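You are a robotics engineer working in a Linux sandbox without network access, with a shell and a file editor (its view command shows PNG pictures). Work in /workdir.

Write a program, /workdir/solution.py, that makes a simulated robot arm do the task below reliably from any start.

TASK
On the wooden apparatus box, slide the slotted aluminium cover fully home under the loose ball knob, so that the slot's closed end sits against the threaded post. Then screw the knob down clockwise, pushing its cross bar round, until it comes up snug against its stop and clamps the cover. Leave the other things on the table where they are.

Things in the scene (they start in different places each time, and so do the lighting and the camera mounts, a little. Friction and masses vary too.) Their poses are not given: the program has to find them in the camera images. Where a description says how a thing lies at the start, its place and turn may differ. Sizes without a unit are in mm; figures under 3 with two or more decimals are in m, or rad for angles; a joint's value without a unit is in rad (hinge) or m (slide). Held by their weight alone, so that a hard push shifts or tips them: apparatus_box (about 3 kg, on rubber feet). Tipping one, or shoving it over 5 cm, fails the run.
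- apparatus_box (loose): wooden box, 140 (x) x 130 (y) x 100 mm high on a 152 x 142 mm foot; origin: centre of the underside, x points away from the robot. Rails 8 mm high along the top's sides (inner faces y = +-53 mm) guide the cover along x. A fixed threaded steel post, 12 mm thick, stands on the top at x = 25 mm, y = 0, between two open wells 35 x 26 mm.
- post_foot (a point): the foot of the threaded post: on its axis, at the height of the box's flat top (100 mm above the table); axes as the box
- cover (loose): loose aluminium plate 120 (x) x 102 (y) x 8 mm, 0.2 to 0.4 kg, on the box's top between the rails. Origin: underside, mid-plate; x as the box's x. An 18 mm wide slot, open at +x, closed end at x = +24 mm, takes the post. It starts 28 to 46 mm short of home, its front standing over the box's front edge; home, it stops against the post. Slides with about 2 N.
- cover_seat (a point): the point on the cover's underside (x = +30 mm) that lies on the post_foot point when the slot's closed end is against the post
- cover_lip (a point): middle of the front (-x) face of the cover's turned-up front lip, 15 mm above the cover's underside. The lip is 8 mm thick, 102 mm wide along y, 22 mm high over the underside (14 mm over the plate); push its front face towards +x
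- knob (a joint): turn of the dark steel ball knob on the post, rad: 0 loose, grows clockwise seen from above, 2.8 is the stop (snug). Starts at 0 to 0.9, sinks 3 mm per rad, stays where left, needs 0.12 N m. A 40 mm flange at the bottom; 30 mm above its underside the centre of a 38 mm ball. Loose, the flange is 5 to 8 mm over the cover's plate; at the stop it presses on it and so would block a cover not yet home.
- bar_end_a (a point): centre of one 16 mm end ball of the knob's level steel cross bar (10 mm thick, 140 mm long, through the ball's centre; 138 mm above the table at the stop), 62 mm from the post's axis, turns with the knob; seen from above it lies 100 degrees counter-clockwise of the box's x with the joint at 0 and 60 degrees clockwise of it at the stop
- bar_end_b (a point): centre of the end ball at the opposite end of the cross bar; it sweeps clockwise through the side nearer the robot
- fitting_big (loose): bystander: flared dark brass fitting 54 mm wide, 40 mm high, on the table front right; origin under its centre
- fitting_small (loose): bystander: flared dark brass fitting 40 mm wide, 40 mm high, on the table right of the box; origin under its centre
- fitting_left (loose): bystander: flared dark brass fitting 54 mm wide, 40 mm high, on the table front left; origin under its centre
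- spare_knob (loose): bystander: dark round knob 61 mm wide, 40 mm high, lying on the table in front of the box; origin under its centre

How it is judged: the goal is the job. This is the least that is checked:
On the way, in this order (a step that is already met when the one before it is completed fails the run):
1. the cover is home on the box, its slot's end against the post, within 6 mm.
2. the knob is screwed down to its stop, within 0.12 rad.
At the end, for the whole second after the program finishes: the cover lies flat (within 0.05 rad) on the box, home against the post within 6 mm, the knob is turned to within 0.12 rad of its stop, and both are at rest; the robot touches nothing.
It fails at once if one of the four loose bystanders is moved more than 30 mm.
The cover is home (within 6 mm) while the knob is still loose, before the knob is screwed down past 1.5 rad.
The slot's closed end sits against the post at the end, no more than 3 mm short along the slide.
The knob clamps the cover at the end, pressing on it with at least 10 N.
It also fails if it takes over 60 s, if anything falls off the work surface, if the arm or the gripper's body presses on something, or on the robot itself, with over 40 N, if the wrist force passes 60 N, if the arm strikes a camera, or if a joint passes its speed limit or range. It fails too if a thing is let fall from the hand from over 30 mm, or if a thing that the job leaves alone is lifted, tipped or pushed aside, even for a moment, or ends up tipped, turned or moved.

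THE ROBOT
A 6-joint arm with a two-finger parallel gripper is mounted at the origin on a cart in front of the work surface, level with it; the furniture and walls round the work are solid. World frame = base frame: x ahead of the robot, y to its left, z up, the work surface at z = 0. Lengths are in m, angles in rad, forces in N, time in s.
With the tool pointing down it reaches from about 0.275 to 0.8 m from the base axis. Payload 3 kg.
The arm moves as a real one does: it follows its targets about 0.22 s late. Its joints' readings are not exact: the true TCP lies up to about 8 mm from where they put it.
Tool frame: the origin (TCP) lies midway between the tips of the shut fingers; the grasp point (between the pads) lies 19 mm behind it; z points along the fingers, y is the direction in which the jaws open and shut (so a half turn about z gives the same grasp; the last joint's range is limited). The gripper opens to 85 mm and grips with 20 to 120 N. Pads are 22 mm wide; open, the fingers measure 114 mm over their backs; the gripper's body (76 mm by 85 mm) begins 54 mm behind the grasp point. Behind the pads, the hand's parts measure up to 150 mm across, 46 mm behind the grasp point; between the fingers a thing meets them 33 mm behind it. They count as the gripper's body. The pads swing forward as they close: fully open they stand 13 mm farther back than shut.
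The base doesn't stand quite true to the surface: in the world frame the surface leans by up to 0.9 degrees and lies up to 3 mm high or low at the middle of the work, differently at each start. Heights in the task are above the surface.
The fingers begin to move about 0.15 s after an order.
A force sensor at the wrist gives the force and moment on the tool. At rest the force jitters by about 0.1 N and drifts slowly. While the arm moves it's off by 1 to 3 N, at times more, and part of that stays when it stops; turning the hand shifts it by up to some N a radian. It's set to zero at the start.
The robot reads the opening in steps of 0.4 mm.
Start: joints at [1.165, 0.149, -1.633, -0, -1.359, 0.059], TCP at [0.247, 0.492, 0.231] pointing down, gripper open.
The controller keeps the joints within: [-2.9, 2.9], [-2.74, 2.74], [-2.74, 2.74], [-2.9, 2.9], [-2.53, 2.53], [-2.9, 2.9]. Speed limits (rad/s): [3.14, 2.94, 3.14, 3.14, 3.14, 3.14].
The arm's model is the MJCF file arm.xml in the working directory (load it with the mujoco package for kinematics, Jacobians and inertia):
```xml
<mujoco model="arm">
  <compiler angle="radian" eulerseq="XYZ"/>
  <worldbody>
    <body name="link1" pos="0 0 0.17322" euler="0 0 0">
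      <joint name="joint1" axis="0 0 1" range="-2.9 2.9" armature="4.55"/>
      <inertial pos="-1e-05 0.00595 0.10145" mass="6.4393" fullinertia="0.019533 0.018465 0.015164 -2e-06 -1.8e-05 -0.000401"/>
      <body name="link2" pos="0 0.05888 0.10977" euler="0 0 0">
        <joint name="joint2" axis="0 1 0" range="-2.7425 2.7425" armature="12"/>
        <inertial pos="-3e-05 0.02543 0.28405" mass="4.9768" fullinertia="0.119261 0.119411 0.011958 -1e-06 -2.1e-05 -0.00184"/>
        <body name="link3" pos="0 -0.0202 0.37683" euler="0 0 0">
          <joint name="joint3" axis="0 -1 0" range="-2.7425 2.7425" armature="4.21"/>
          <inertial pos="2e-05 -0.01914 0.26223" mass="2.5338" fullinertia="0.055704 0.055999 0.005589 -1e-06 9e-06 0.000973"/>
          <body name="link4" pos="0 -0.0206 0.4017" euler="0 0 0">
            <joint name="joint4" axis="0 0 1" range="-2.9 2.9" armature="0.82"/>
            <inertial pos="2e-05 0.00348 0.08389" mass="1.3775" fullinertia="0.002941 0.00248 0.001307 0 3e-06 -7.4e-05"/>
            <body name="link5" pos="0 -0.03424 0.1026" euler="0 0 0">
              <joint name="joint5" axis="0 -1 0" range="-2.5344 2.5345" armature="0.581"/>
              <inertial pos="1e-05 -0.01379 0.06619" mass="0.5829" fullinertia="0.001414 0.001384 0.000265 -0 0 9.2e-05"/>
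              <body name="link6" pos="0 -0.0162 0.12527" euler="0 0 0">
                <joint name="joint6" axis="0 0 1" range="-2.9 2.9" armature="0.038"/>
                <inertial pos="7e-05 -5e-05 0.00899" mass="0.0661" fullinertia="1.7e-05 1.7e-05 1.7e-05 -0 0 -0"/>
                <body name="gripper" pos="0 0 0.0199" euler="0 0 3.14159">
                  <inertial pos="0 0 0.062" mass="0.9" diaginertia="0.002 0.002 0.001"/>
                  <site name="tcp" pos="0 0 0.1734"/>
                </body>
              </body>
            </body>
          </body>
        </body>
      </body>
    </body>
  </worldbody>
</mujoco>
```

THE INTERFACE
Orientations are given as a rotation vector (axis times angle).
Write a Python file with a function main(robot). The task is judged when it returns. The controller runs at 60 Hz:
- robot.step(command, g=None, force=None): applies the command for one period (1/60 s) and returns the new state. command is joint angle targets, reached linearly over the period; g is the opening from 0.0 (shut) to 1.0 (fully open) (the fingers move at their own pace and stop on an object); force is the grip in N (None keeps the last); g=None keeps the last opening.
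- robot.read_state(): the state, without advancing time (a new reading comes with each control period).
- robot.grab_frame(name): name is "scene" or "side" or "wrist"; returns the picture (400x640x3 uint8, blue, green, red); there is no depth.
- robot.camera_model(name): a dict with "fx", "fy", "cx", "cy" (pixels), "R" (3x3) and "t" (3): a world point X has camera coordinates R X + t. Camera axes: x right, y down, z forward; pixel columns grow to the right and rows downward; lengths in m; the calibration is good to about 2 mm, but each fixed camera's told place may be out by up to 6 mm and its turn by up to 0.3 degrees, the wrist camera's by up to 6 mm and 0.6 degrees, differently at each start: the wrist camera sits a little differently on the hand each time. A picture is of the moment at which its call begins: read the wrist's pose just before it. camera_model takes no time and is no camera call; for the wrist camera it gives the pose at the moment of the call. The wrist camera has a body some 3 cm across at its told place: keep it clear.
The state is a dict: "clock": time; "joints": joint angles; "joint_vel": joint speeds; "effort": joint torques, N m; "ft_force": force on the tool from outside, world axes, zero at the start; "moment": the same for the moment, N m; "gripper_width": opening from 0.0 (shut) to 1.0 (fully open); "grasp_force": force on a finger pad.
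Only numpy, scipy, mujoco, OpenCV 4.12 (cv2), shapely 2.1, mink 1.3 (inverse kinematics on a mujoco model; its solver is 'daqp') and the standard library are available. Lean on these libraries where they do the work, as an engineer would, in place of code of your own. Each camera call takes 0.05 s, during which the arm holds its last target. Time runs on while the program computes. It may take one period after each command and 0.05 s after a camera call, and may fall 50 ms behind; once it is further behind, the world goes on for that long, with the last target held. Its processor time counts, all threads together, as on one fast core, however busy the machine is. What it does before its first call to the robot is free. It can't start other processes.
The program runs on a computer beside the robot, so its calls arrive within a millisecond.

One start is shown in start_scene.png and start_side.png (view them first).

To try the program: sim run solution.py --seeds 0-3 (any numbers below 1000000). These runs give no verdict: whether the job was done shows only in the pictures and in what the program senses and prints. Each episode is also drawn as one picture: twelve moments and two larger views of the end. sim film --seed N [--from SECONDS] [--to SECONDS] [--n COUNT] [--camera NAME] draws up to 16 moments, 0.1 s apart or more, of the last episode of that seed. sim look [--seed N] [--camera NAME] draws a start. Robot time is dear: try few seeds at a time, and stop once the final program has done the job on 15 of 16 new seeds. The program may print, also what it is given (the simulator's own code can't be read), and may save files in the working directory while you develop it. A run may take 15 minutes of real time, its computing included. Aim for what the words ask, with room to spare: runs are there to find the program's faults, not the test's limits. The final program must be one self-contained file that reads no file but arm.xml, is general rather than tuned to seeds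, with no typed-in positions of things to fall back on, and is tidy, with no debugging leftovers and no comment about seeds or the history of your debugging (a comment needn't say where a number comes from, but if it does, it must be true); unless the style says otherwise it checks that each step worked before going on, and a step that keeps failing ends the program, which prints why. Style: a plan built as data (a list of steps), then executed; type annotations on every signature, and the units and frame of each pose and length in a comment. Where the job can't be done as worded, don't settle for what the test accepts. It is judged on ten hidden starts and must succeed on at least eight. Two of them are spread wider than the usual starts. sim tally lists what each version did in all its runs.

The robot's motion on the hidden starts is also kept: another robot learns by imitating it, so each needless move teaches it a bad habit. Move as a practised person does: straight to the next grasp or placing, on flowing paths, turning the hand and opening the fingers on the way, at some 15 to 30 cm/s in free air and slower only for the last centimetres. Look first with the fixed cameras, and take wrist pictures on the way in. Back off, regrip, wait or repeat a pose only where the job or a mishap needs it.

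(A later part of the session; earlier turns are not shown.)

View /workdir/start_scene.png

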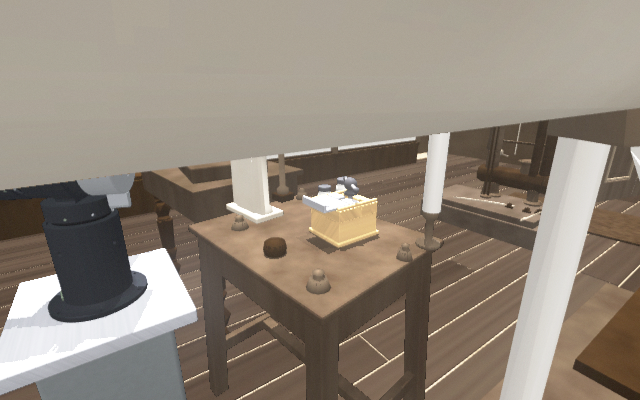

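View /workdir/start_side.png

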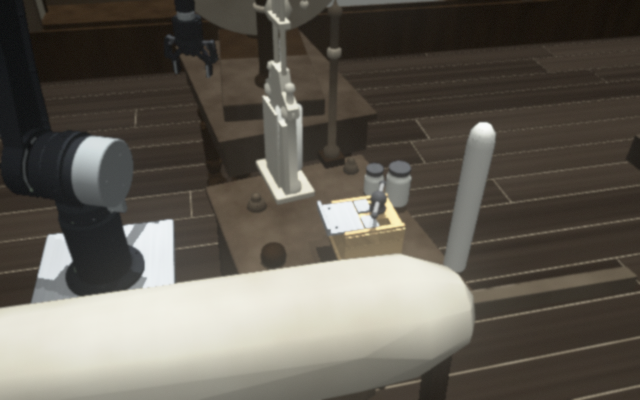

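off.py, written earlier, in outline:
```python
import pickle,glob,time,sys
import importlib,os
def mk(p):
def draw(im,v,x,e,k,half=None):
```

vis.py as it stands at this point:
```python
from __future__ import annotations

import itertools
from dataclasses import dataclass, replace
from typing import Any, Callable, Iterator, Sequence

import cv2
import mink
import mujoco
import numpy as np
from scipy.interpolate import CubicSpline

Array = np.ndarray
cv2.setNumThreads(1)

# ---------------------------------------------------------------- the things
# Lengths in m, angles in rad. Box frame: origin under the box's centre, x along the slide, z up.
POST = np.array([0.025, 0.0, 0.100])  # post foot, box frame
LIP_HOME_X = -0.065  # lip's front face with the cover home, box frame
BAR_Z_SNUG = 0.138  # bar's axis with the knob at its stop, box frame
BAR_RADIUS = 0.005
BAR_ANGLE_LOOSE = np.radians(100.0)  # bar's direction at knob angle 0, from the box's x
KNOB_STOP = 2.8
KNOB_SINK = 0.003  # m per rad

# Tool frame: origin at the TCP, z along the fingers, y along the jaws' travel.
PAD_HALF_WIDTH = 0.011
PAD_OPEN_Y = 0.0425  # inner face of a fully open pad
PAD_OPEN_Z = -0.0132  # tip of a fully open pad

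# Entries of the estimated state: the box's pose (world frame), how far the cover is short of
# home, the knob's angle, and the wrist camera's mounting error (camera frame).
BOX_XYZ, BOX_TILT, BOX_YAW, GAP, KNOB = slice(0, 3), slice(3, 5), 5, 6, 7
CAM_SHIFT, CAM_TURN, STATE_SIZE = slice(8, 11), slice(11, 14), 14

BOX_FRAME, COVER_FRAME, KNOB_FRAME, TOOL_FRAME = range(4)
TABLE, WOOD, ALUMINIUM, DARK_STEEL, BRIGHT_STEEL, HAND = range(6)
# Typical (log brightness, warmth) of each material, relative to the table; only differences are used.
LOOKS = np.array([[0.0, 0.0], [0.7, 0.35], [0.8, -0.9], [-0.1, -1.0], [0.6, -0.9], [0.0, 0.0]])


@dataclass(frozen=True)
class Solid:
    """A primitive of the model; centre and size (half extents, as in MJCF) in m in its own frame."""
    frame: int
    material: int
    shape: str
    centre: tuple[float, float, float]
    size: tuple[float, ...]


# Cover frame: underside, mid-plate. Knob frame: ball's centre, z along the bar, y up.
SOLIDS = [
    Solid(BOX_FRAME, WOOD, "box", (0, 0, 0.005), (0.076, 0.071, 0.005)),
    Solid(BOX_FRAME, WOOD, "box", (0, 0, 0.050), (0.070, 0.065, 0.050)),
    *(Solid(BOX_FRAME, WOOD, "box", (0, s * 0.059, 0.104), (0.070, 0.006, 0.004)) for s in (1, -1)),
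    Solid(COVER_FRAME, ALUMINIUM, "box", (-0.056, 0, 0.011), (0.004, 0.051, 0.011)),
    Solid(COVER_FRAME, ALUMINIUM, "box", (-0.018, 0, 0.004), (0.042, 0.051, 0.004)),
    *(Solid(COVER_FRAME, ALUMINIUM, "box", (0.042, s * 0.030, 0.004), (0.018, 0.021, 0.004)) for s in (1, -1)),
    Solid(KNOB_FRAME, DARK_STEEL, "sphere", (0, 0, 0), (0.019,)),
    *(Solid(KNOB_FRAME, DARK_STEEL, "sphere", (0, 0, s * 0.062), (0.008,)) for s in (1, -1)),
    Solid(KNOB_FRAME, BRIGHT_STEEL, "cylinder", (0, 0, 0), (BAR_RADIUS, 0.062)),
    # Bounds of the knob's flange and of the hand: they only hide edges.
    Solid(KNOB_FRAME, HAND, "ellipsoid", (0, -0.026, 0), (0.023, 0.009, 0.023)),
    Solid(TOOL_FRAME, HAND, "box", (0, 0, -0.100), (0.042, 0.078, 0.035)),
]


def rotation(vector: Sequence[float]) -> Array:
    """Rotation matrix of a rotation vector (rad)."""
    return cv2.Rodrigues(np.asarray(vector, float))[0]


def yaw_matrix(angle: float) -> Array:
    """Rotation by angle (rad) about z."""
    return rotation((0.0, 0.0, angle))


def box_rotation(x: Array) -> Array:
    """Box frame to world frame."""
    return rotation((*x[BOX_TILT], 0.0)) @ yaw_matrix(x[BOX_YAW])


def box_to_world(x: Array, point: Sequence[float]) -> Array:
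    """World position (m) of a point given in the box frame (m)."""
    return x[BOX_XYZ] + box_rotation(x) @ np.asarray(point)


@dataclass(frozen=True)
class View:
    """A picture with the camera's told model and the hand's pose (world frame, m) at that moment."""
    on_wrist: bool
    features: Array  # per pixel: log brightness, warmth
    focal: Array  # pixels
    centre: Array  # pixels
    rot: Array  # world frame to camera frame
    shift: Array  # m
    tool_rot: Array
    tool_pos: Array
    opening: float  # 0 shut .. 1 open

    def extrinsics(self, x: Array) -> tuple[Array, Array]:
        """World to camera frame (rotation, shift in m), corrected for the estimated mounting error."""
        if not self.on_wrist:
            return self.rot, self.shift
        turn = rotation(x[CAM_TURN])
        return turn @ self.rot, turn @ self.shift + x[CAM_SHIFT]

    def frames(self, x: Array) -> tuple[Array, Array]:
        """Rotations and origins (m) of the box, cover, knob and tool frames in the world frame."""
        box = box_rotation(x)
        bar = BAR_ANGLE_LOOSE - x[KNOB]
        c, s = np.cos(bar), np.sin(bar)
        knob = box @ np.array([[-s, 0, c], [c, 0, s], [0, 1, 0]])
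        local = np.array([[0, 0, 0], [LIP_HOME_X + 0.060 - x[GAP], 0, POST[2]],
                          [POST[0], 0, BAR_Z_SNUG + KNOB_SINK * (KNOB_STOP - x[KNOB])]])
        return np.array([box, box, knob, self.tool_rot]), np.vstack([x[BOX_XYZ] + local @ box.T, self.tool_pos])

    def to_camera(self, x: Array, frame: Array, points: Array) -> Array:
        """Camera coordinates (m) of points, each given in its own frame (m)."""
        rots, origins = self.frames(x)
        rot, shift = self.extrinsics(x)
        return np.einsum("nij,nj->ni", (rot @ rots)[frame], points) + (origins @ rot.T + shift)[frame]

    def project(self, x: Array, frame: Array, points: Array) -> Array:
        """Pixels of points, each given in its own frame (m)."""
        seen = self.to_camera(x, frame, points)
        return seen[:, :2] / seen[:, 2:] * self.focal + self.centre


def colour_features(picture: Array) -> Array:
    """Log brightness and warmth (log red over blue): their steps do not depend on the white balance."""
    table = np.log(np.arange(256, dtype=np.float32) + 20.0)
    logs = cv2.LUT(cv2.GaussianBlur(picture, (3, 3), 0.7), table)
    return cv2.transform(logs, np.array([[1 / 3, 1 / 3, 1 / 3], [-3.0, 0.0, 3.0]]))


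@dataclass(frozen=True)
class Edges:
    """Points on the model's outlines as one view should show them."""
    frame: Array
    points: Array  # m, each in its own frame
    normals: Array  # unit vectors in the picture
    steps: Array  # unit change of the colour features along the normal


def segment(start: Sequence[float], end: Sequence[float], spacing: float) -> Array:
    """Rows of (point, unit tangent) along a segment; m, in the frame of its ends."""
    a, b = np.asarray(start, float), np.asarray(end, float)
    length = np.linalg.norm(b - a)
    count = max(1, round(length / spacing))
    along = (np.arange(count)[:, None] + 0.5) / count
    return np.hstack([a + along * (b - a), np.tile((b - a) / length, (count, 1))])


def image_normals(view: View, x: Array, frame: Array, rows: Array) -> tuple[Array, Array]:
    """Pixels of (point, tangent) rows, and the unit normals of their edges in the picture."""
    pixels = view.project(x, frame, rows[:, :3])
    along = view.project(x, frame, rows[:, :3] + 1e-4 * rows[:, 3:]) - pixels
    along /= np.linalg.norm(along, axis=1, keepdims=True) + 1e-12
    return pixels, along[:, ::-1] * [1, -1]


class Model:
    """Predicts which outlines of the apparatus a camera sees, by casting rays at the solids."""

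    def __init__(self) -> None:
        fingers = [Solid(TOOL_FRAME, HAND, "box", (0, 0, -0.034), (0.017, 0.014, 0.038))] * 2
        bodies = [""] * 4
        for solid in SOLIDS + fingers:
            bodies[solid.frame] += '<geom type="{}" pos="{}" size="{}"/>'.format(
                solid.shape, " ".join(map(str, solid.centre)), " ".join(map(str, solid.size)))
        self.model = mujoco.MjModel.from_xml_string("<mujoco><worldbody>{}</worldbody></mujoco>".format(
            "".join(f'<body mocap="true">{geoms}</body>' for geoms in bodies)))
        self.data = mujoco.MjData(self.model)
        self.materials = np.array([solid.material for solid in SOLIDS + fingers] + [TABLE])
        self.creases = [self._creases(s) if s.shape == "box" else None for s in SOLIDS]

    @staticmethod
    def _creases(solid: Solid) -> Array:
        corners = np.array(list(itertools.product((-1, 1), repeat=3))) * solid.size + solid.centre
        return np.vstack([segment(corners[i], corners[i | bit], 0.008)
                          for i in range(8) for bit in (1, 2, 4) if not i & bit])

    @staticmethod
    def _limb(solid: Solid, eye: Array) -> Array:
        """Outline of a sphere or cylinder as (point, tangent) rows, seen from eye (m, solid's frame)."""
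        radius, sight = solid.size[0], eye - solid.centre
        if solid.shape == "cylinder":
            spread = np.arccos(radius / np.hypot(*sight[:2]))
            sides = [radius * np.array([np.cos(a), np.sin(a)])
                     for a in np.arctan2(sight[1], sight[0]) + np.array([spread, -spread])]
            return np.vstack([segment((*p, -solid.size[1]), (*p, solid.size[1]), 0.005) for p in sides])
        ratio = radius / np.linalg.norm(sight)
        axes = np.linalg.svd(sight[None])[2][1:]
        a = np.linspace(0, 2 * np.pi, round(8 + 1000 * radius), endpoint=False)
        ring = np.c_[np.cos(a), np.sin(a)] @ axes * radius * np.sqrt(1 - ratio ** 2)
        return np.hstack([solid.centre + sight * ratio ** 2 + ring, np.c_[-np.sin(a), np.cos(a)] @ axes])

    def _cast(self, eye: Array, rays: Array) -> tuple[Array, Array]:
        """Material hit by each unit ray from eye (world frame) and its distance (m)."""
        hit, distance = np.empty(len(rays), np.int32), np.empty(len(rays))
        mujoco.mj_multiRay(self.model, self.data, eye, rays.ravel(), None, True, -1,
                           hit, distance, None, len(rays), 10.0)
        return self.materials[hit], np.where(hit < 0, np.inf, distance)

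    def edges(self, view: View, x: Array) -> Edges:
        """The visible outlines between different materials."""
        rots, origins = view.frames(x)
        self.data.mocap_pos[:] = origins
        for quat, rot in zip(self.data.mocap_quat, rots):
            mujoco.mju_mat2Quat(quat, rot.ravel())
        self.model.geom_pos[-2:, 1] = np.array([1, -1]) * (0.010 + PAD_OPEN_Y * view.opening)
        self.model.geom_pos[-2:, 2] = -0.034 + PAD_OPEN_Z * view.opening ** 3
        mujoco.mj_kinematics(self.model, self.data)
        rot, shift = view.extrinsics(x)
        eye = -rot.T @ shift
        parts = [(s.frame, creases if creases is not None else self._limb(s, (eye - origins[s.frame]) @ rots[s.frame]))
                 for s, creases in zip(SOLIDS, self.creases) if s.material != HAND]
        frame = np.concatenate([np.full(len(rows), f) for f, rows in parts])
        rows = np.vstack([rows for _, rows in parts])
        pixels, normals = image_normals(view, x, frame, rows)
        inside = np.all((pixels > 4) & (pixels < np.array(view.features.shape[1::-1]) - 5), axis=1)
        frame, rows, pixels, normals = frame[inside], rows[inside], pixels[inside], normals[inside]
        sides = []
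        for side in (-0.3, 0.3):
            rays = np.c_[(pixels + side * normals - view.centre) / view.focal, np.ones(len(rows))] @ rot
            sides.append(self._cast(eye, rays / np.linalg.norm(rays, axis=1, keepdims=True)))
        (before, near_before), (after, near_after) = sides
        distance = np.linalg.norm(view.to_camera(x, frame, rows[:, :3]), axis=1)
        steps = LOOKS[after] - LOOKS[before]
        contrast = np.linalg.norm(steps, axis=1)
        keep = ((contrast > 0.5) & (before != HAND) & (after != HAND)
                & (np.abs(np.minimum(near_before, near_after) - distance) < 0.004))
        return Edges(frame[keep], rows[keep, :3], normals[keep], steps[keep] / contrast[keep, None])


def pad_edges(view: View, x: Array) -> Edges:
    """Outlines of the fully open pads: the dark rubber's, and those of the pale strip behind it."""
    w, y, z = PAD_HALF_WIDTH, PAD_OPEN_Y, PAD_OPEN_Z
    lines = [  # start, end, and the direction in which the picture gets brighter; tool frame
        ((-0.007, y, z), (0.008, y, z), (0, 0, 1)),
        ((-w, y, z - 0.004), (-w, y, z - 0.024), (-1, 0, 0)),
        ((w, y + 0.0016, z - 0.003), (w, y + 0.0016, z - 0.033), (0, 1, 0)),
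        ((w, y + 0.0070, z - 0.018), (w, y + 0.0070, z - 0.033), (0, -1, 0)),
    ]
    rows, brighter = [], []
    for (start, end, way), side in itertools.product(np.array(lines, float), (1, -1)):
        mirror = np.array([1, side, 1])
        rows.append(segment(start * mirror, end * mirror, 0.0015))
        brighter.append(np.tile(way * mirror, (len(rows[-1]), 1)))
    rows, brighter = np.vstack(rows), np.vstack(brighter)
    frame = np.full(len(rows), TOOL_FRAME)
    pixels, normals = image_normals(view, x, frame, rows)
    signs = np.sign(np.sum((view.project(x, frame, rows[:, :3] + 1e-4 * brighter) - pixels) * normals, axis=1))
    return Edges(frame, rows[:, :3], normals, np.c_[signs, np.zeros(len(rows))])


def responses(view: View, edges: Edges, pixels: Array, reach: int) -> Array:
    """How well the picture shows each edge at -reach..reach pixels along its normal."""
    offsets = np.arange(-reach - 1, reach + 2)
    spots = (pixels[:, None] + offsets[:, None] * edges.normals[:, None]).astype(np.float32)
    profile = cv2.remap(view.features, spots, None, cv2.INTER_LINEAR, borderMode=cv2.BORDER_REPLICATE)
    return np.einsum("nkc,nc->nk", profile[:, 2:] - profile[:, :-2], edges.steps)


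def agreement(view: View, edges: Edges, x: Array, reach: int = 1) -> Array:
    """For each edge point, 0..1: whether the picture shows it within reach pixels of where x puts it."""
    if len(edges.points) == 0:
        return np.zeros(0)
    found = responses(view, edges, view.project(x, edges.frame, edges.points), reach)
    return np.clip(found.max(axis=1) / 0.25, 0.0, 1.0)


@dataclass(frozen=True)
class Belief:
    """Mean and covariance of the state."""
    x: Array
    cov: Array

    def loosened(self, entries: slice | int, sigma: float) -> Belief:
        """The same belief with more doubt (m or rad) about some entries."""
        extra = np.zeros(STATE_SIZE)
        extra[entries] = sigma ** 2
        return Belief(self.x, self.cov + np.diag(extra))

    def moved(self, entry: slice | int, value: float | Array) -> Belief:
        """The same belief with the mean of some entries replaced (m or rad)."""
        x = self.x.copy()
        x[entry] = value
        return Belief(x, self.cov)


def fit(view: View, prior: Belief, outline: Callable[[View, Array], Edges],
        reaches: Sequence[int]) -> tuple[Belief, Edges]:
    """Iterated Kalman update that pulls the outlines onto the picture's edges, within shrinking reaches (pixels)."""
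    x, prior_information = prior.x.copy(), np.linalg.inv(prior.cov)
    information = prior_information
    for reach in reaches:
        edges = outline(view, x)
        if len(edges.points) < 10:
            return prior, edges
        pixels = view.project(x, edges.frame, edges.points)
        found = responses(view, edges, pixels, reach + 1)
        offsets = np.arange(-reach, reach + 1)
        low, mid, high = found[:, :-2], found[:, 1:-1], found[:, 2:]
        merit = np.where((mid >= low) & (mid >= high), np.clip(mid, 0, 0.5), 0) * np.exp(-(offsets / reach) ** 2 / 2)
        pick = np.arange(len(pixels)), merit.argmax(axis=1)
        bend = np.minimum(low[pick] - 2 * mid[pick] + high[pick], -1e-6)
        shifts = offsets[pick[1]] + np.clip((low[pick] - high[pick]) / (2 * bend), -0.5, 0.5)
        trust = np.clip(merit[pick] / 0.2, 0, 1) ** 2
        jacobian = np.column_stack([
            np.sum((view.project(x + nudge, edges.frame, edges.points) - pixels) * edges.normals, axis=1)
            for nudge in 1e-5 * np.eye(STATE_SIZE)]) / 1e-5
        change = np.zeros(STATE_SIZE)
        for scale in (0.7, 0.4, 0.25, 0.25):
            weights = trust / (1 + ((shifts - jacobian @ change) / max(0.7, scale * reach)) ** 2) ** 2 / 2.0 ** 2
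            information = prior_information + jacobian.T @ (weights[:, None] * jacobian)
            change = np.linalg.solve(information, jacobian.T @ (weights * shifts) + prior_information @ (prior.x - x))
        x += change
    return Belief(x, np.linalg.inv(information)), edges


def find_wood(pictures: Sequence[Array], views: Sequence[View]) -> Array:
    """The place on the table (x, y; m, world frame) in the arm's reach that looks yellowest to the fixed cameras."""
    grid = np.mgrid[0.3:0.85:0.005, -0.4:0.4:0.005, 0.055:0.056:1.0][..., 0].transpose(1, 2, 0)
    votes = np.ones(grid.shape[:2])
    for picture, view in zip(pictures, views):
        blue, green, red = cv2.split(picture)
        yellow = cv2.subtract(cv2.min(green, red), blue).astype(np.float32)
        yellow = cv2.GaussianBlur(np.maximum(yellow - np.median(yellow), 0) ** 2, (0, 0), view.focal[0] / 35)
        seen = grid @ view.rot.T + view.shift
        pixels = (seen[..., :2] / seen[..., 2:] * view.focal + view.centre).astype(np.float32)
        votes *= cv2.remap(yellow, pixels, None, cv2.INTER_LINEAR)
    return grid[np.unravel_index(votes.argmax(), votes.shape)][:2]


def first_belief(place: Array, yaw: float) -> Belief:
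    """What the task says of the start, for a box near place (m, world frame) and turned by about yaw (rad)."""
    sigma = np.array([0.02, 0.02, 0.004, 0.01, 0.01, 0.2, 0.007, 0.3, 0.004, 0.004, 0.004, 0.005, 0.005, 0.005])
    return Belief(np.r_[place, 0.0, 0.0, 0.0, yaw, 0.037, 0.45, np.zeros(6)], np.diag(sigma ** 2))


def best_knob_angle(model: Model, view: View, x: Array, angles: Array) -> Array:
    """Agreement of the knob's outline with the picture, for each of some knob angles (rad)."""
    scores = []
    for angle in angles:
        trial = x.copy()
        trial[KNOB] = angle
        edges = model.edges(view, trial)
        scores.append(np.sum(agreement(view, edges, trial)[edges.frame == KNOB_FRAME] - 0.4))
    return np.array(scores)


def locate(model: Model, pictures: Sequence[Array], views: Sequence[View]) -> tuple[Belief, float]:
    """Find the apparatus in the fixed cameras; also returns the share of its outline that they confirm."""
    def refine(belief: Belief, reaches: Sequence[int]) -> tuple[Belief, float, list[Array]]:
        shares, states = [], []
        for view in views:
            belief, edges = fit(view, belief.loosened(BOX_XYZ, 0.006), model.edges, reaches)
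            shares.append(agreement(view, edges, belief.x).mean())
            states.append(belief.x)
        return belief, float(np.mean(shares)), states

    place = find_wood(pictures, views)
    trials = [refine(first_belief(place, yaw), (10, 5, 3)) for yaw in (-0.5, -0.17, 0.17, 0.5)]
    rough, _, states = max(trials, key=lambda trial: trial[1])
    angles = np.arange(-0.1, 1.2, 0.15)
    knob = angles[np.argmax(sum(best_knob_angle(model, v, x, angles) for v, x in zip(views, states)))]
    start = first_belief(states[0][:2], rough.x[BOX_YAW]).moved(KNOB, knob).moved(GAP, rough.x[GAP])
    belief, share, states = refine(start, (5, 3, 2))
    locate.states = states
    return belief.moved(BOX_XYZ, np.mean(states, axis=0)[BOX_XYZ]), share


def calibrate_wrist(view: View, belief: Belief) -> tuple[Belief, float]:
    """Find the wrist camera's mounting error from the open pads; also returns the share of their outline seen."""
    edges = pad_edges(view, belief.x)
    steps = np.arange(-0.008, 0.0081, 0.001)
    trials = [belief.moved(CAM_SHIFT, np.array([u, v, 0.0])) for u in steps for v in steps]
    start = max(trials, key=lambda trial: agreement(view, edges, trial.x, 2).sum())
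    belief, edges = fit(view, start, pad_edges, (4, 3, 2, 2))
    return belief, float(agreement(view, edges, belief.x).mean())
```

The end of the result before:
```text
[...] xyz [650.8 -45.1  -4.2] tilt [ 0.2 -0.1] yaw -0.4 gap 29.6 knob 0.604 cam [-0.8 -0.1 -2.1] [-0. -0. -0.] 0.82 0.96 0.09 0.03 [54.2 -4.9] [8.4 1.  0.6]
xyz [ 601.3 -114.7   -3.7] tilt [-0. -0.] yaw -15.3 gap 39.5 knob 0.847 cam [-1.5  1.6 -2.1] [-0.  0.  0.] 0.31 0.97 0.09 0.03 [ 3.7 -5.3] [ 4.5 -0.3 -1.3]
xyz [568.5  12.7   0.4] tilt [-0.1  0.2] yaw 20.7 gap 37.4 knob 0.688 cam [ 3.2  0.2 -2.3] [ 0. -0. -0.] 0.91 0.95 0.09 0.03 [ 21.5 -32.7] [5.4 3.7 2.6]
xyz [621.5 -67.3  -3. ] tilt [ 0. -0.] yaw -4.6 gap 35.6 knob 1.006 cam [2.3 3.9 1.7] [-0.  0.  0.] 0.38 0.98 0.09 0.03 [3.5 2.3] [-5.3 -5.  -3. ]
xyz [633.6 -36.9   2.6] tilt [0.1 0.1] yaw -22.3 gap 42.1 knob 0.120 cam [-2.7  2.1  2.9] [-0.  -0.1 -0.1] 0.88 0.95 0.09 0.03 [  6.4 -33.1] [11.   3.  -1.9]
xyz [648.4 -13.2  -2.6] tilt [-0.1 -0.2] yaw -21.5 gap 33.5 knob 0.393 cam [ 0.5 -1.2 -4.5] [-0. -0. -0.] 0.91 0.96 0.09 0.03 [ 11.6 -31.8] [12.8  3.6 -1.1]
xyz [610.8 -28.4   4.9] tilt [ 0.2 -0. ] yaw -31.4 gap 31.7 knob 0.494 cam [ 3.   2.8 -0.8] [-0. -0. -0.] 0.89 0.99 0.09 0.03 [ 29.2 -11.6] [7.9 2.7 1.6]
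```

```bash
cd /workdir; python - <<'E'
s=open('vis.py').read()
s=s.replace('''def locate(model''','''def search(model: Model, views: Sequence[View], guess: Belief) -> Array:
    """The place (x, y; m, world frame) within 7 cm of the guess where its outline best matches the pictures."""
    moves = np.mgrid[-0.07:0.071:0.007, -0.07:0.071:0.007].reshape(2, -1).T
    scores = np.zeros(len(moves))
    for view in views:
        edges = model.edges(view, guess.x)
        some = np.tile(np.linspace(0, len(edges.points) - 1, 70).astype(int), len(moves))
        edges = Edges(edges.frame[some], edges.points[some], edges.normals[some], edges.steps[some])
        seen = view.to_camera(guess.x, edges.frame, edges.points) + np.repeat(moves @ view.rot.T[:2], 70, axis=0)
        found = responses(view, edges, seen[:, :2] / seen[:, 2:] * view.focal + view.centre, 2)
        scores += np.clip(found.max(axis=1), 0.0, 0.6).reshape(len(moves), -1).mean(axis=1)
    return guess.x[:2] + moves[scores.argmax()]


def locate(model''')
s=s.replace('''    trials = [refine(first_belief(place, yaw), (10, 5, 3)) for yaw in (-0.5, -0.17, 0.17, 0.5)]
''','''    trials = [refine(first_belief(search(model, views, first_belief(place, yaw)), yaw), (7, 4, 3))
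              for yaw in np.linspace(-0.6, 0.6, 7)]
''')
open('vis.py','w').write(s)
E
OMP_NUM_THREADS=1 OPENBLAS_NUM_THREADS=1 python off.py
```

View /workdir/z.png

View /workdir/z2.png

```text
xyz [671.8 -78.   -4.9] tilt [0.  0.3] yaw 20.0 gap 40.6 knob 0.502 cam [-3.  2. -1.] [ 0. -0. -0.] 0.93 0.94 0.3 0.03 [ 28.2 -42. ] [2.6 3.8 2.4]
xyz [568.6 -86.3  -0.9] tilt [-0.   0.2] yaw 18.8 gap 35.4 knob 0.822 cam [ 1.  -2.3  1.1] [0. 0. 0.] 0.85 0.87 0.29 0.03 [ 41.4 -18.7] [3.6 6.5 3. ]
xyz [621.5 -72.8   0.1] tilt [ 0.2 -0.1] yaw -19.9 gap 41.7 knob 0.048 cam [1.5 4.  0.8] [-0.  0.  0.] 0.87 0.98 0.29 0.03 [ 23.5 -17.2] [-3.8 -0.7 -4.2]
xyz [531.  -70.9   2.1] tilt [0.2 0.1] yaw 6.9 gap 28.3 knob 0.609 cam [ 2.8  0.7 -4.4] [-0. -0. -0.] 0.87 0.98 0.29 0.03 [59.   0.9] [-0.4  4.1  1.4]
xyz [589.6  -1.5  -2.2] tilt [ 0. -0.] yaw -29.3 gap 46.3 knob 0.014 cam [ 2.2 -4.7  0.4] [-0. -0.  0.] 0.93 0.93 0.28 0.03 [40.4 -3.5] [ 8.   1.7 -1.9]
xyz [647.8 -48.8  -2.2] tilt [ 0.2 -0.1] yaw -0.7 gap 28.5 knob 0.600 cam [-0.8 -0.1 -2.1] [-0. -0. -0.] 0.83 0.96 0.3 0.03 [57.2 -1.2] [ 6.8  1.3 -1.1]
xyz [ 553.  -109.3   -4.3] tilt [-0.   0.1] yaw -13.8 gap 43.6 knob 0.330 cam [-1.5  1.6 -2.1] [-0.  0.  0.] 0.86 0.97 0.29 0.03 [ 52.  -10.7] [6.5 8.7 4. ]
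xyz [568.9  13.4   0. ] tilt [-0.1  0.2] yaw 20.7 gap 37.4 knob 0.687 cam [ 3.2  0.2 -2.3] [ 0. -0. -0.] 0.91 0.95 0.3 0.03 [ 21.1 -33.4] [6.  4.2 2.5]
xyz [573.6 -62.7  -3.4] tilt [ 0.1 -0.1] yaw -4.3 gap 45.5 knob 0.422 cam [2.3 3.9 1.7] [-0.  0.  0.] 0.86 0.98 0.29 0.03 [51.4 -2.3] [-4.9 -3.2 -4.1]
xyz [633.9 -36.5   2.4] tilt [0.1 0.1] yaw -22.3 gap 42.1 knob 0.119 cam [-2.7  2.1  2.9] [-0.  -0.1 -0.1] 0.88 0.95 0.3 0.03 [  6.1 -33.5] [11.3  3.1 -1.8]
xyz [648.7 -12.8  -2.8] tilt [-0.1 -0.2] yaw -21.5 gap 33.6 knob 0.393 cam [ 0.5 -1.2 -4.5] [-0. -0. -0.] 0.91 0.96 0.29 0.03 [ 11.3 -32.2] [13.1  3.7 -1. ]
xyz [609.3 -30.    5.9] tilt [ 0.2 -0. ] yaw -31.2 gap 31.3 knob 0.500 cam [ 3.   2.8 -0.8] [-0. -0. -0.] 0.88 0.99 0.3 0.03 [ 30.7 -10. ] [5.9 1.8 1.8]
```

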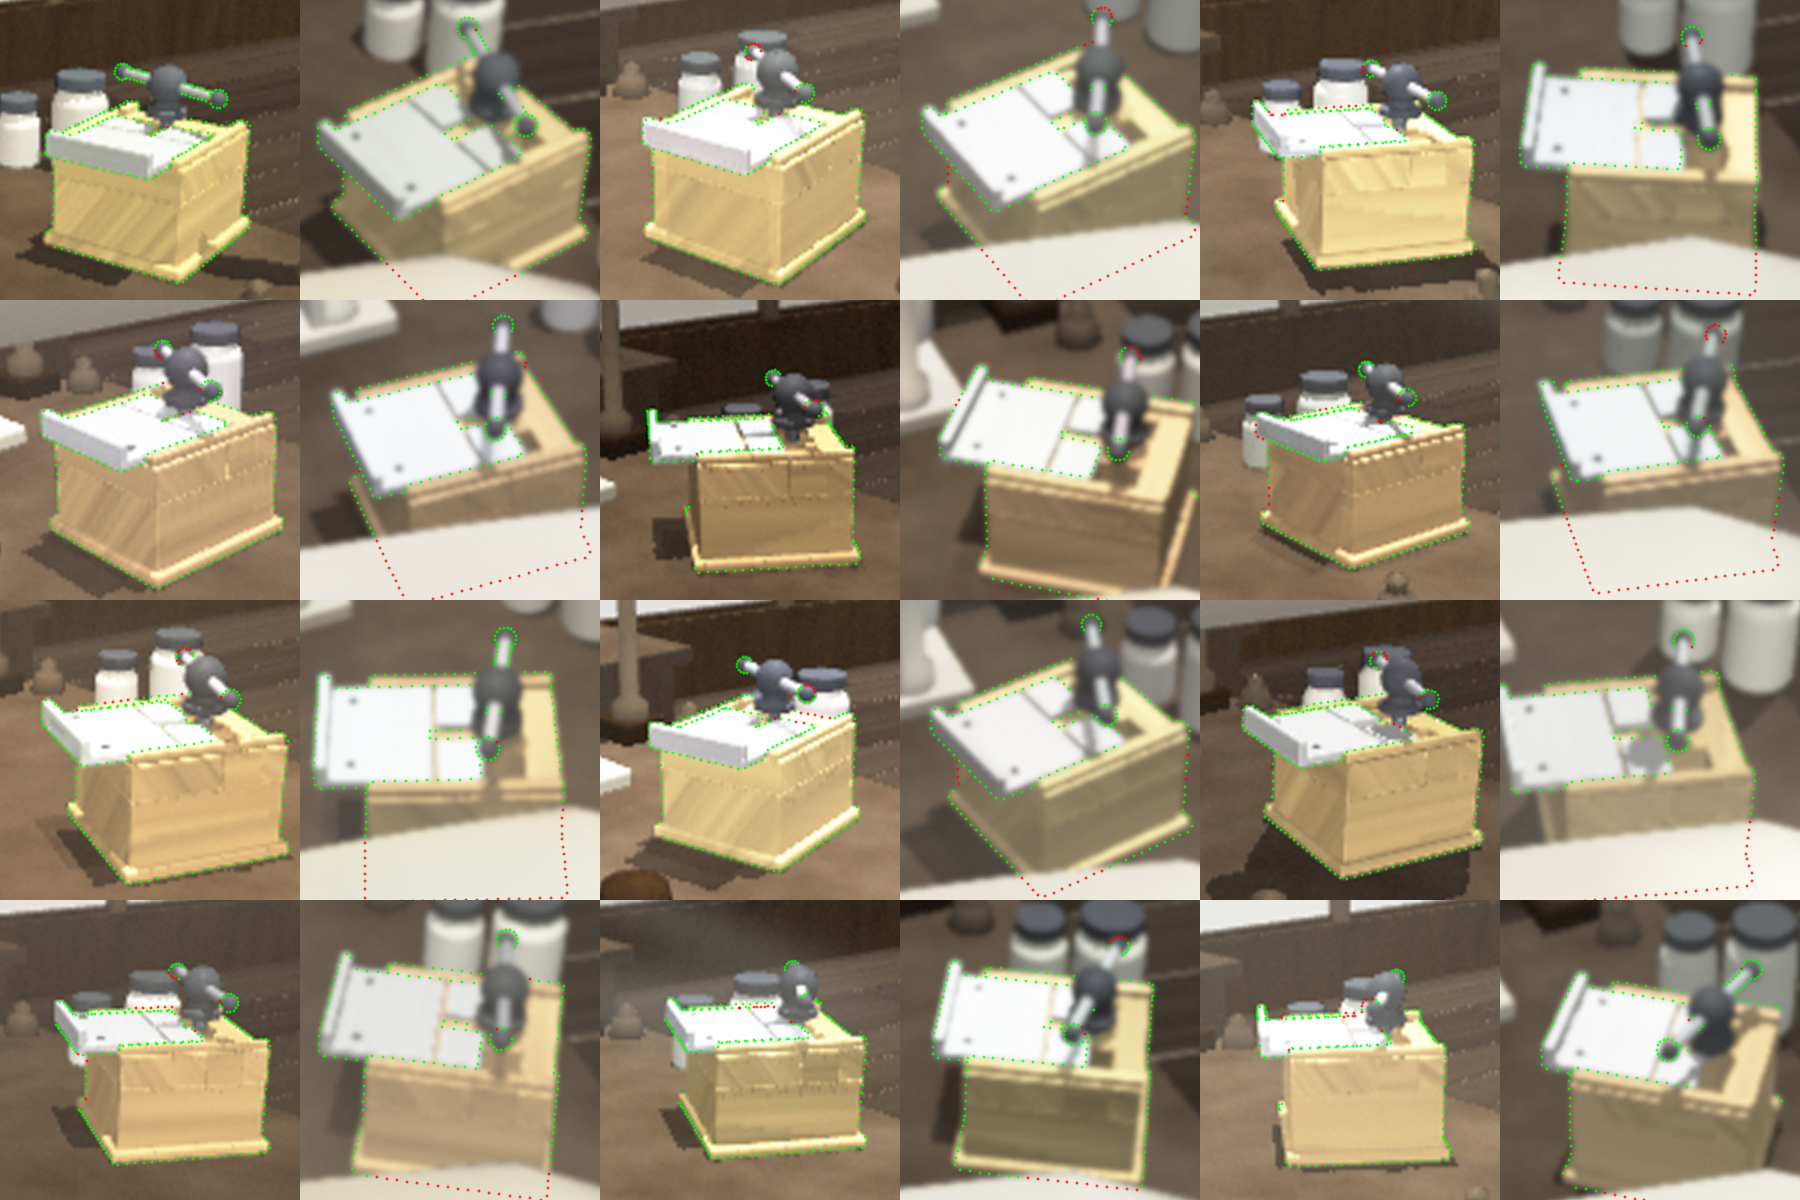

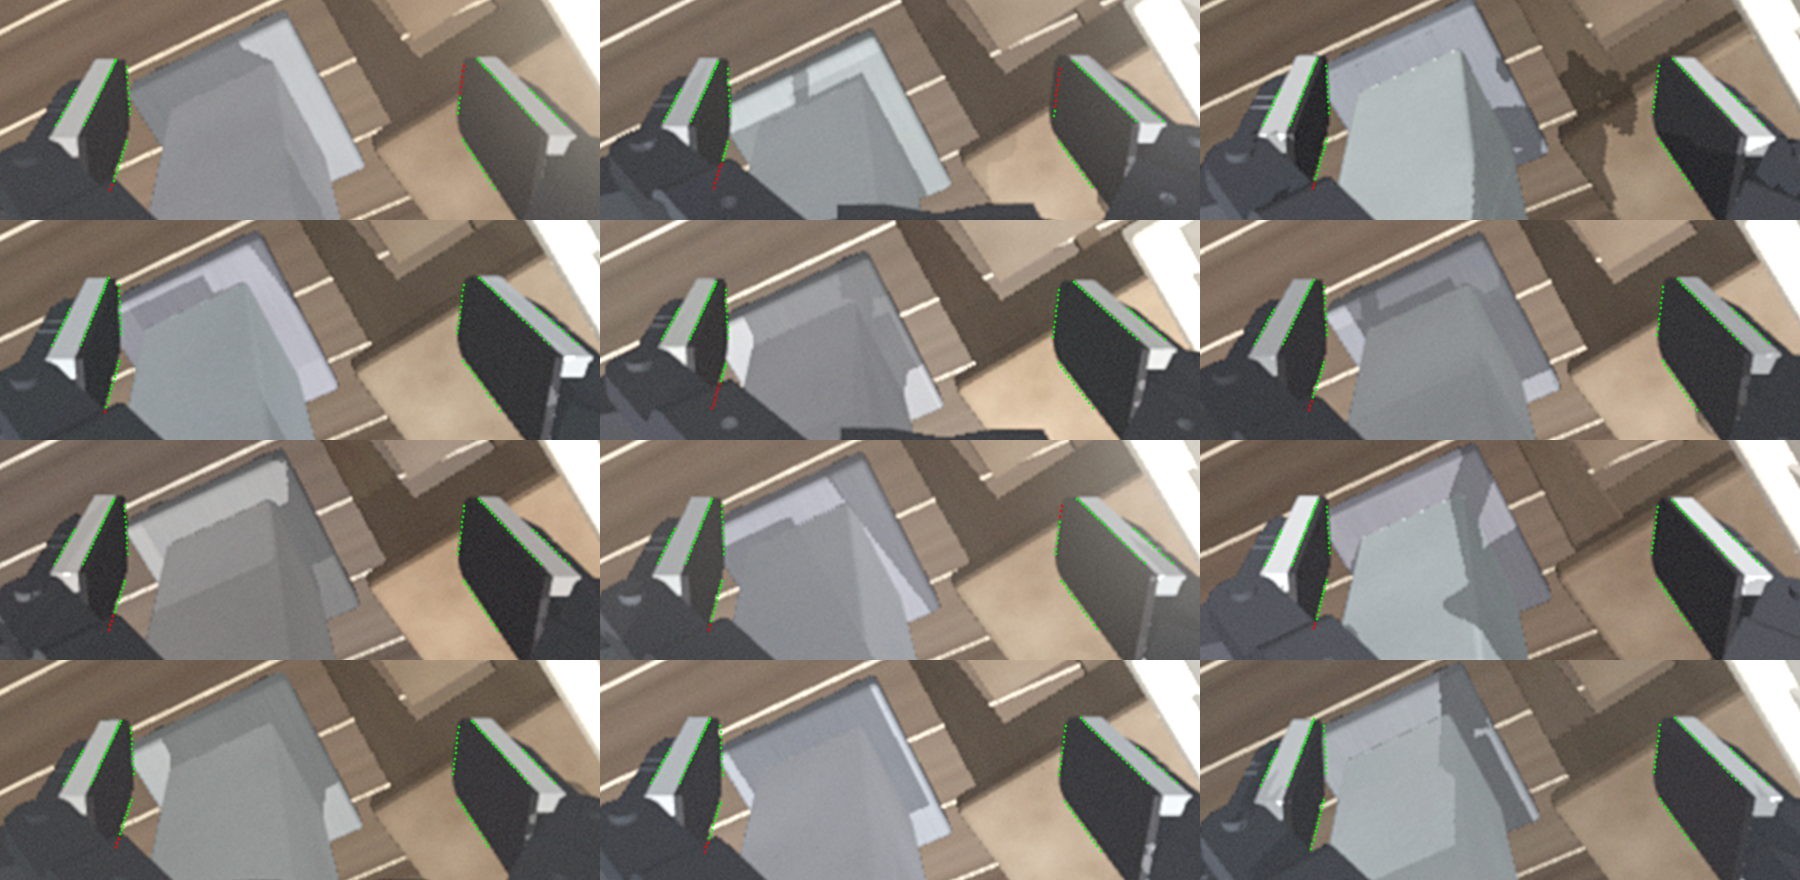

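```bash
cd /workdir; sed -i 's/for side in (-0.3, 0.3)/for side in (-0.02, 0.02)/; s|np.maximum(yellow - np.median(yellow), 0) \*\* 2, (0, 0), view.focal\[0\] / 35)|np.clip(yellow - np.median(yellow) - 10, 0, 30), (0, 0), view.focal[0] / 25)|' vis.py
export OMP_NUM_THREADS=1 OPENBLAS_NUM_THREADS=1; python off.py
cat > off2.py <<'E'
from off import *
np.set_printoptions(precision=1)
P=pickle.load(open(glob.glob('data/a*')[0],'rb'))[0];vs=[mk(p) for p in P]
b,sh=locate(M,[p[3] for p in P[:2]],vs[:2]);b,_=calibrate_wrist(vs[2],b);print(fmt(b.x));b=b.loosened(BOX_XYZ,.008);r=[]
for p,v in list(zip(P,vs))[5:9]:
    t=time.process_time();v=mk(p);b,e=fit(v,b.loosened(BOX_XYZ,.001),M.edges,(18,9,4,3));print(fmt(b.x),len(e.points),agreement(v,e,b.x).mean(),time.process_time()-t)
    r.append(draw(p[3],v,b.x,e,3,(150,130)))
cv2.imwrite('z2.png',np.vstack([np.hstack(r[:2]),np.hstack(r[2:])]))
E
python off2.py
```

View /workdir/z2.png

```text
xyz [671.7 -78.3  -4.7] tilt [0.  0.3] yaw 20.0 gap 40.8 knob 0.503 cam [-3.  2. -1.] [ 0. -0. -0.] 0.93 0.94 0.28 0.03 [ 13.3 -41.7] [2.2 3.6 2.5]
xyz [568.7 -86.5  -0.7] tilt [0.  0.1] yaw 18.8 gap 35.6 knob 0.822 cam [ 1.  -2.3  1.1] [0. 0. 0.] 0.85 0.87 0.28 0.03 [ 26.3 -28.5] [3.6 5.8 3.7]
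xyz [620.8 -74.    0.6] tilt [ 0.3 -0.1] yaw -20.0 gap 41.7 knob 0.042 cam [1.5 4.  0.8] [-0.  0.  0.] 0.88 0.98 0.28 0.03 [  9.2 -21. ] [-4.5 -1.  -3.6]
xyz [531.1 -71.3   2.3] tilt [0.2 0.1] yaw 6.8 gap 28.6 knob 0.606 cam [ 2.8  0.7 -4.4] [-0. -0. -0.] 0.87 0.98 0.29 0.03 [ 33.9 -13.7] [-0.6  3.8  1.7]
xyz [589.   -1.7  -1.8] tilt [0.1 0.1] yaw -28.8 gap 46.1 knob 0.028 cam [ 2.2 -4.7  0.4] [-0. -0.  0.] 0.9 0.93 0.28 0.03 [ -9.  -38.3] [ 7.4  1.5 -1.1]
xyz [646.5 -50.4  -1.1] tilt [ 0.2 -0.2] yaw -1.2 gap 28.6 knob 0.581 cam [-0.8 -0.1 -2.1] [-0. -0. -0.] 0.83 0.96 0.28 0.03 [38.5 -9.6] [ 6.1  0.7 -0.7]
xyz [ 552.7 -109.8   -4. ] tilt [0.  0.1] yaw -13.8 gap 43.7 knob 0.329 cam [-1.5  1.6 -2.1] [-0.  0.  0.] 0.87 0.97 0.28 0.03 [ 27.3 -20.2] [6.1 8.3 4.5]
xyz [568.6  12.6   0.5] tilt [-0.1  0.1] yaw 20.6 gap 37.4 knob 0.678 cam [ 3.2  0.2 -2.3] [ 0. -0. -0.] 0.92 0.95 0.28 0.03 [  6.4 -42.6] [5.5 3.2 3.2]
xyz [573.3 -63.4  -2.9] tilt [ 0.1 -0.1] yaw -4.3 gap 45.4 knob 0.416 cam [2.3 3.9 1.7] [-0.  0.  0.] 0.87 0.98 0.28 0.03 [ 26.7 -16.6] [-5.4 -3.7 -3.9]
xyz [632.5 -38.7   3.8] tilt [0.2 0.3] yaw -22.4 gap 42.5 knob 0.115 cam [-2.7  2.1  2.9] [-0.  -0.1 -0.1] 0.88 0.95 0.28 0.03 [ -7.5 -36.3] [ 9.4  1.7 -0.8]
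xyz [648.4 -12.9  -2.6] tilt [-0.2 -0.3] yaw -21.6 gap 32.7 knob 0.403 cam [ 0.5 -1.2 -4.5] [-0. -0. -0.] 0.9 0.96 0.28 0.03 [-13.4 -47.1] [12.3  3.1 -0.3]
xyz [609.7 -29.    5. ] tilt [0.3 0.1] yaw -31.0 gap 31.3 knob 0.481 cam [ 3.   2.8 -0.8] [-0. -0. -0.] 0.88 0.99 0.29 0.03 [  0.3 -21. ] [7.1 0.7 2.9]
xyz [609.7 -29.    5. ] tilt [0.3 0.1] yaw -31.0 gap 31.3 knob 0.481 cam [ 3.   2.8 -0.8] [-0. -0. -0.]
xyz [617.2 -26.9   4.1] tilt [0.3 0.1] yaw -30.9 gap 31.5 knob 0.483 cam [ 3.   2.9 -0.8] [ 0.  -0.  -0.1] 59 0.995847863786358 0.009175249999999968
xyz [616.4 -26.1   7.7] tilt [0.3 0. ] yaw -30.9 gap 31.6 knob 0.480 cam [ 2.9  3.  -0.9] [ 0.1 -0.  -0.1] 71 0.9179232662092431 0.01131637299999999
xyz [616.1 -26.6   7.6] tilt [0.4 0. ] yaw -30.9 gap 31.6 knob 0.480 cam [ 2.9  3.1 -0.9] [ 0.1 -0.  -0.1] 144 0.9054652905873665 0.01143264300000002
xyz [616.1 -26.8   7.6] tilt [ 0.4 -0. ] yaw -30.9 gap 31.6 knob 0.482 cam [ 2.9  3.1 -1. ] [ 0.1 -0.  -0.2] 106 0.9338282368415578 0.011522503999999989
```

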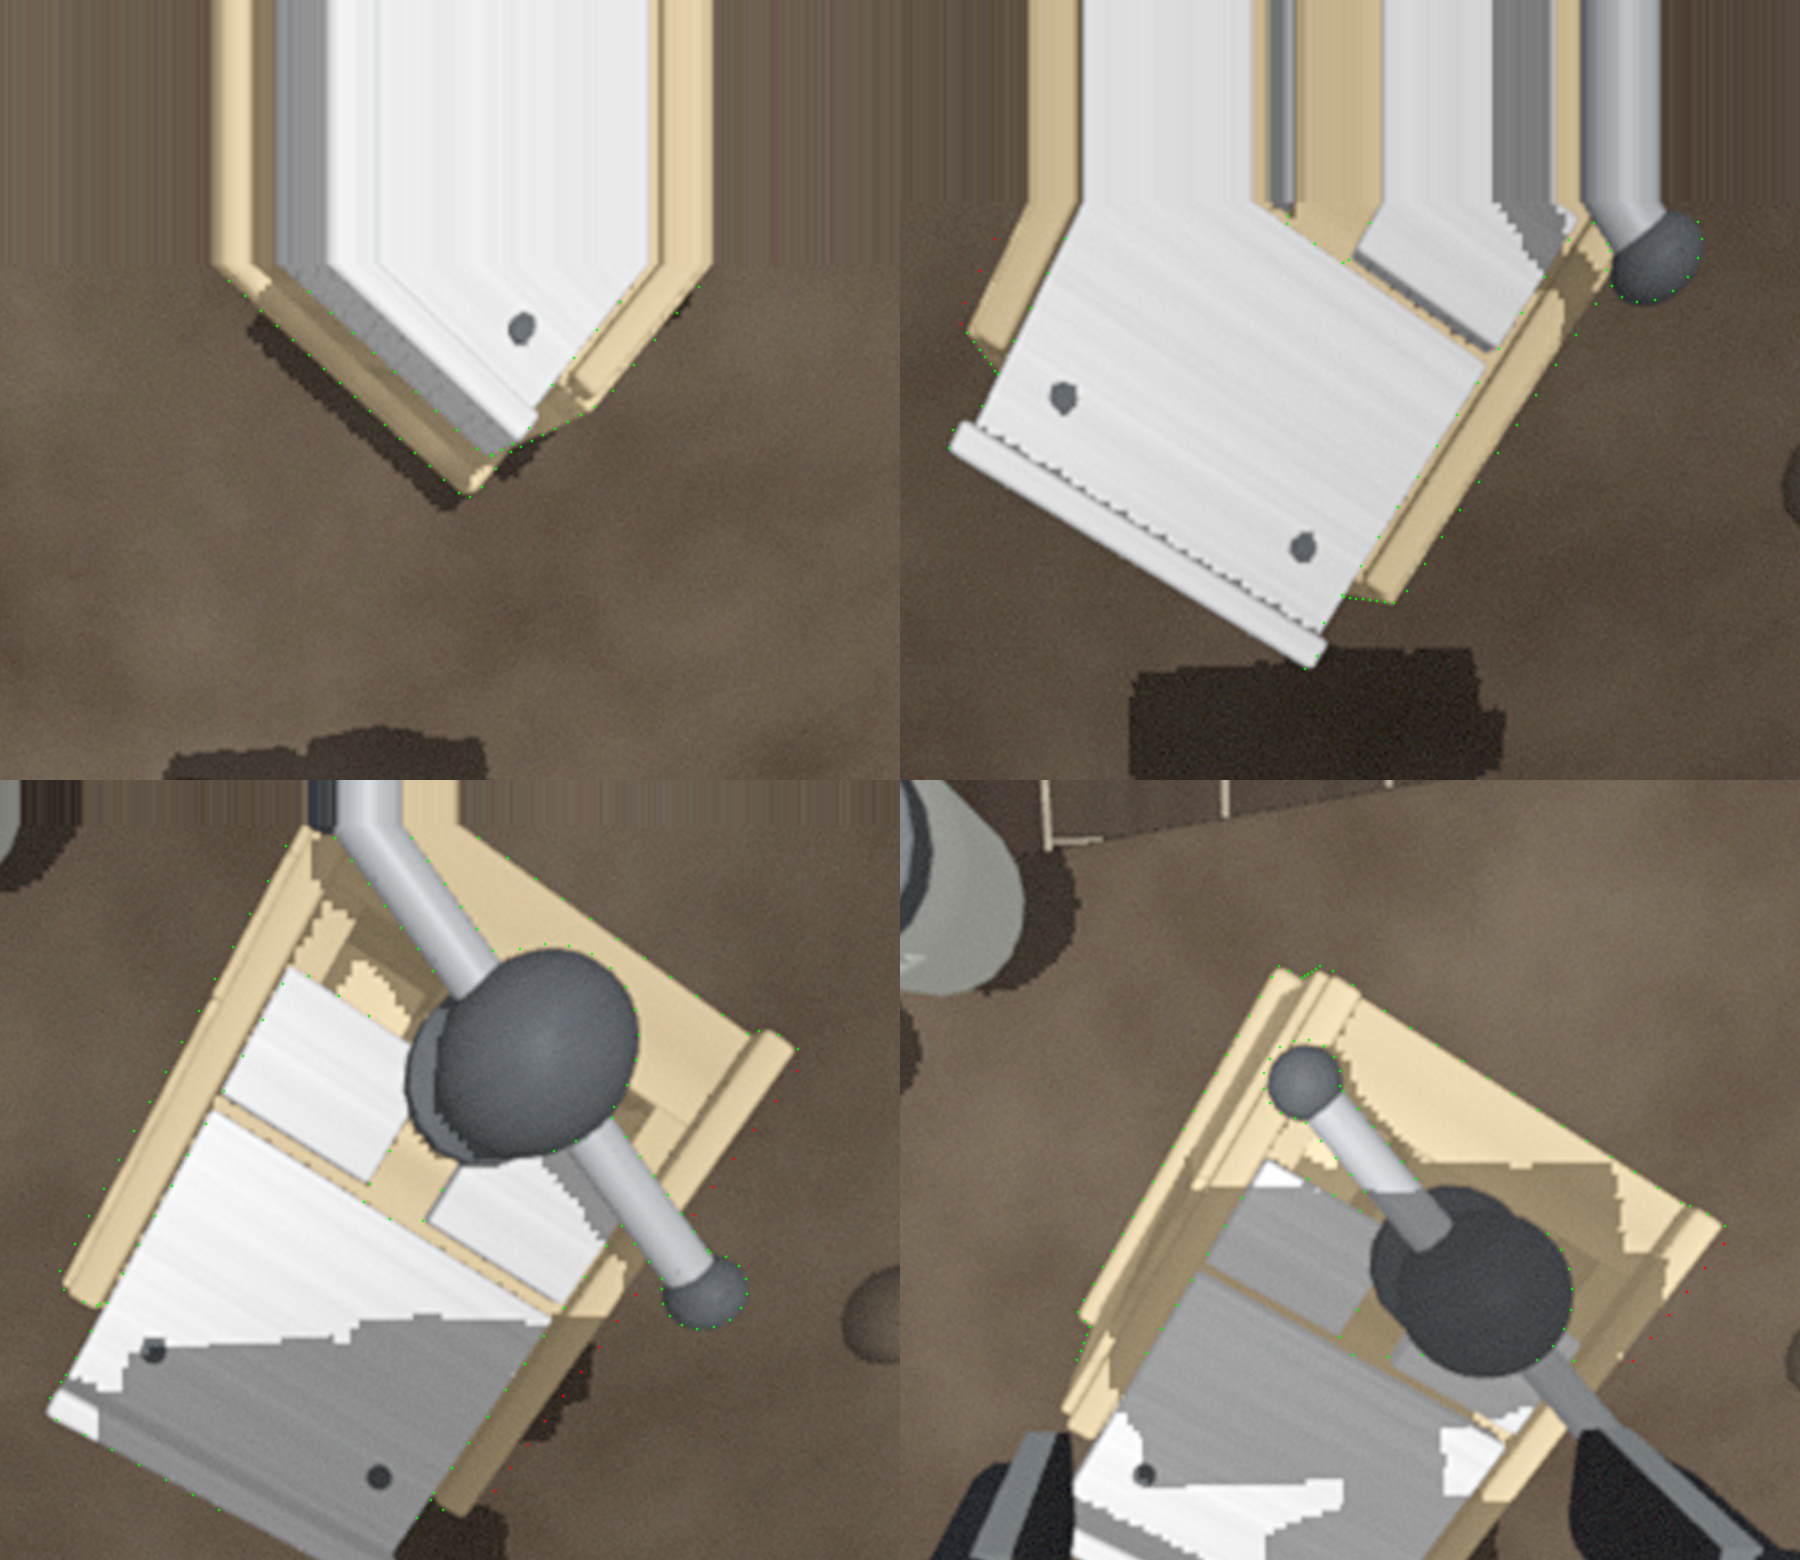

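```bash
cd /workdir; sed -i 's/(0, s \* 0.059, 0.104), (0.070, 0.006, 0.004)/(0, s * 0.058, 0.104), (0.070, 0.005, 0.004)/; s/corners\[i | bit\], 0.008/corners[i | bit], 0.006/' vis.py
cat > off3.py <<'E'
from off import *
P=pickle.load(open(glob.glob('data/a*')[0],'rb'))[0];vs=[mk(p) for p in P]
# ray caster check
b,sh=locate(M,[p[3] for p in P[:2]],vs[:2]); oc=M._cast
def c2(eye,rays):
    a,dd=oc(eye,rays);g=np.zeros(1,np.int32);r=[]
    for v in rays: mujoco.mj_ray(M.model,M.data,eye,v.copy(),None,True,-1,g);r.append(M.materials[g[0]])
    print((a!=r).sum(),end=' ');return a,dd
M._cast=c2
for v in vs[:2]+vs[5:9]: M.edges(v,b.x)
# space carving of the white stand
g=np.mgrid[.33:.62:.005,.1:.45:.005,.05:.62:.05];pts=g.reshape(3,-1).T;occ=np.ones(len(pts),bool);cnt=np.zeros(len(pts))
Q=list(zip(P,vs))[1:9]+[(P[0],vs[0])]
for p,v in Q:
    X=pts@v.rot.T+v.shift;u=(X[:,:2]/X[:,2:]*v.focal+v.centre).astype(int);ok=(X[:,2]>.02)&(u[:,0]>=0)&(u[:,0]<640)&(u[:,1]>=0)&(u[:,1]<400)
    im=cv2.blur(p[3],(3,3)).astype(float);brown=(im[...,2]>1.18*im[...,0]);brown=cv2.erode(brown.astype(np.uint8),np.ones((3,3)))>0
    occ[ok]&=~brown[u[ok,1],u[ok,0]];cnt[ok]+=1
for z in np.unique(pts[:,2]):
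    s=pts[occ&(pts[:,2]==z)]
    if len(s):print(round(z,2),s.min(0)[:2],s.max(0)[:2])
cv2.imwrite('z.png',cv2.resize(P[1][3][:260,150:450],None,fx=3,fy=3))
E
python off3.py
```

```text
0 0 3 2 0 0 0 0 0 0 4 5 0.05 [0.395 0.16 ] [0.51 0.37]
0.1 [0.405 0.165] [0.545 0.445]
0.15 [0.41 0.15] [0.54  0.445]
0.2 [0.405 0.115] [0.525 0.445]
0.25 [0.395 0.11 ] [0.51  0.445]
0.3 [0.385 0.1  ] [0.615 0.445]
0.35 [0.39 0.1 ] [0.615 0.445]
0.4 [0.4 0.1] [0.59  0.445]
0.45 [0.33 0.1 ] [0.615 0.445]
0.5 [0.33 0.1 ] [0.615 0.445]
0.55 [0.33 0.1 ] [0.615 0.445]
0.6 [0.33 0.1 ] [0.615 0.445]
```

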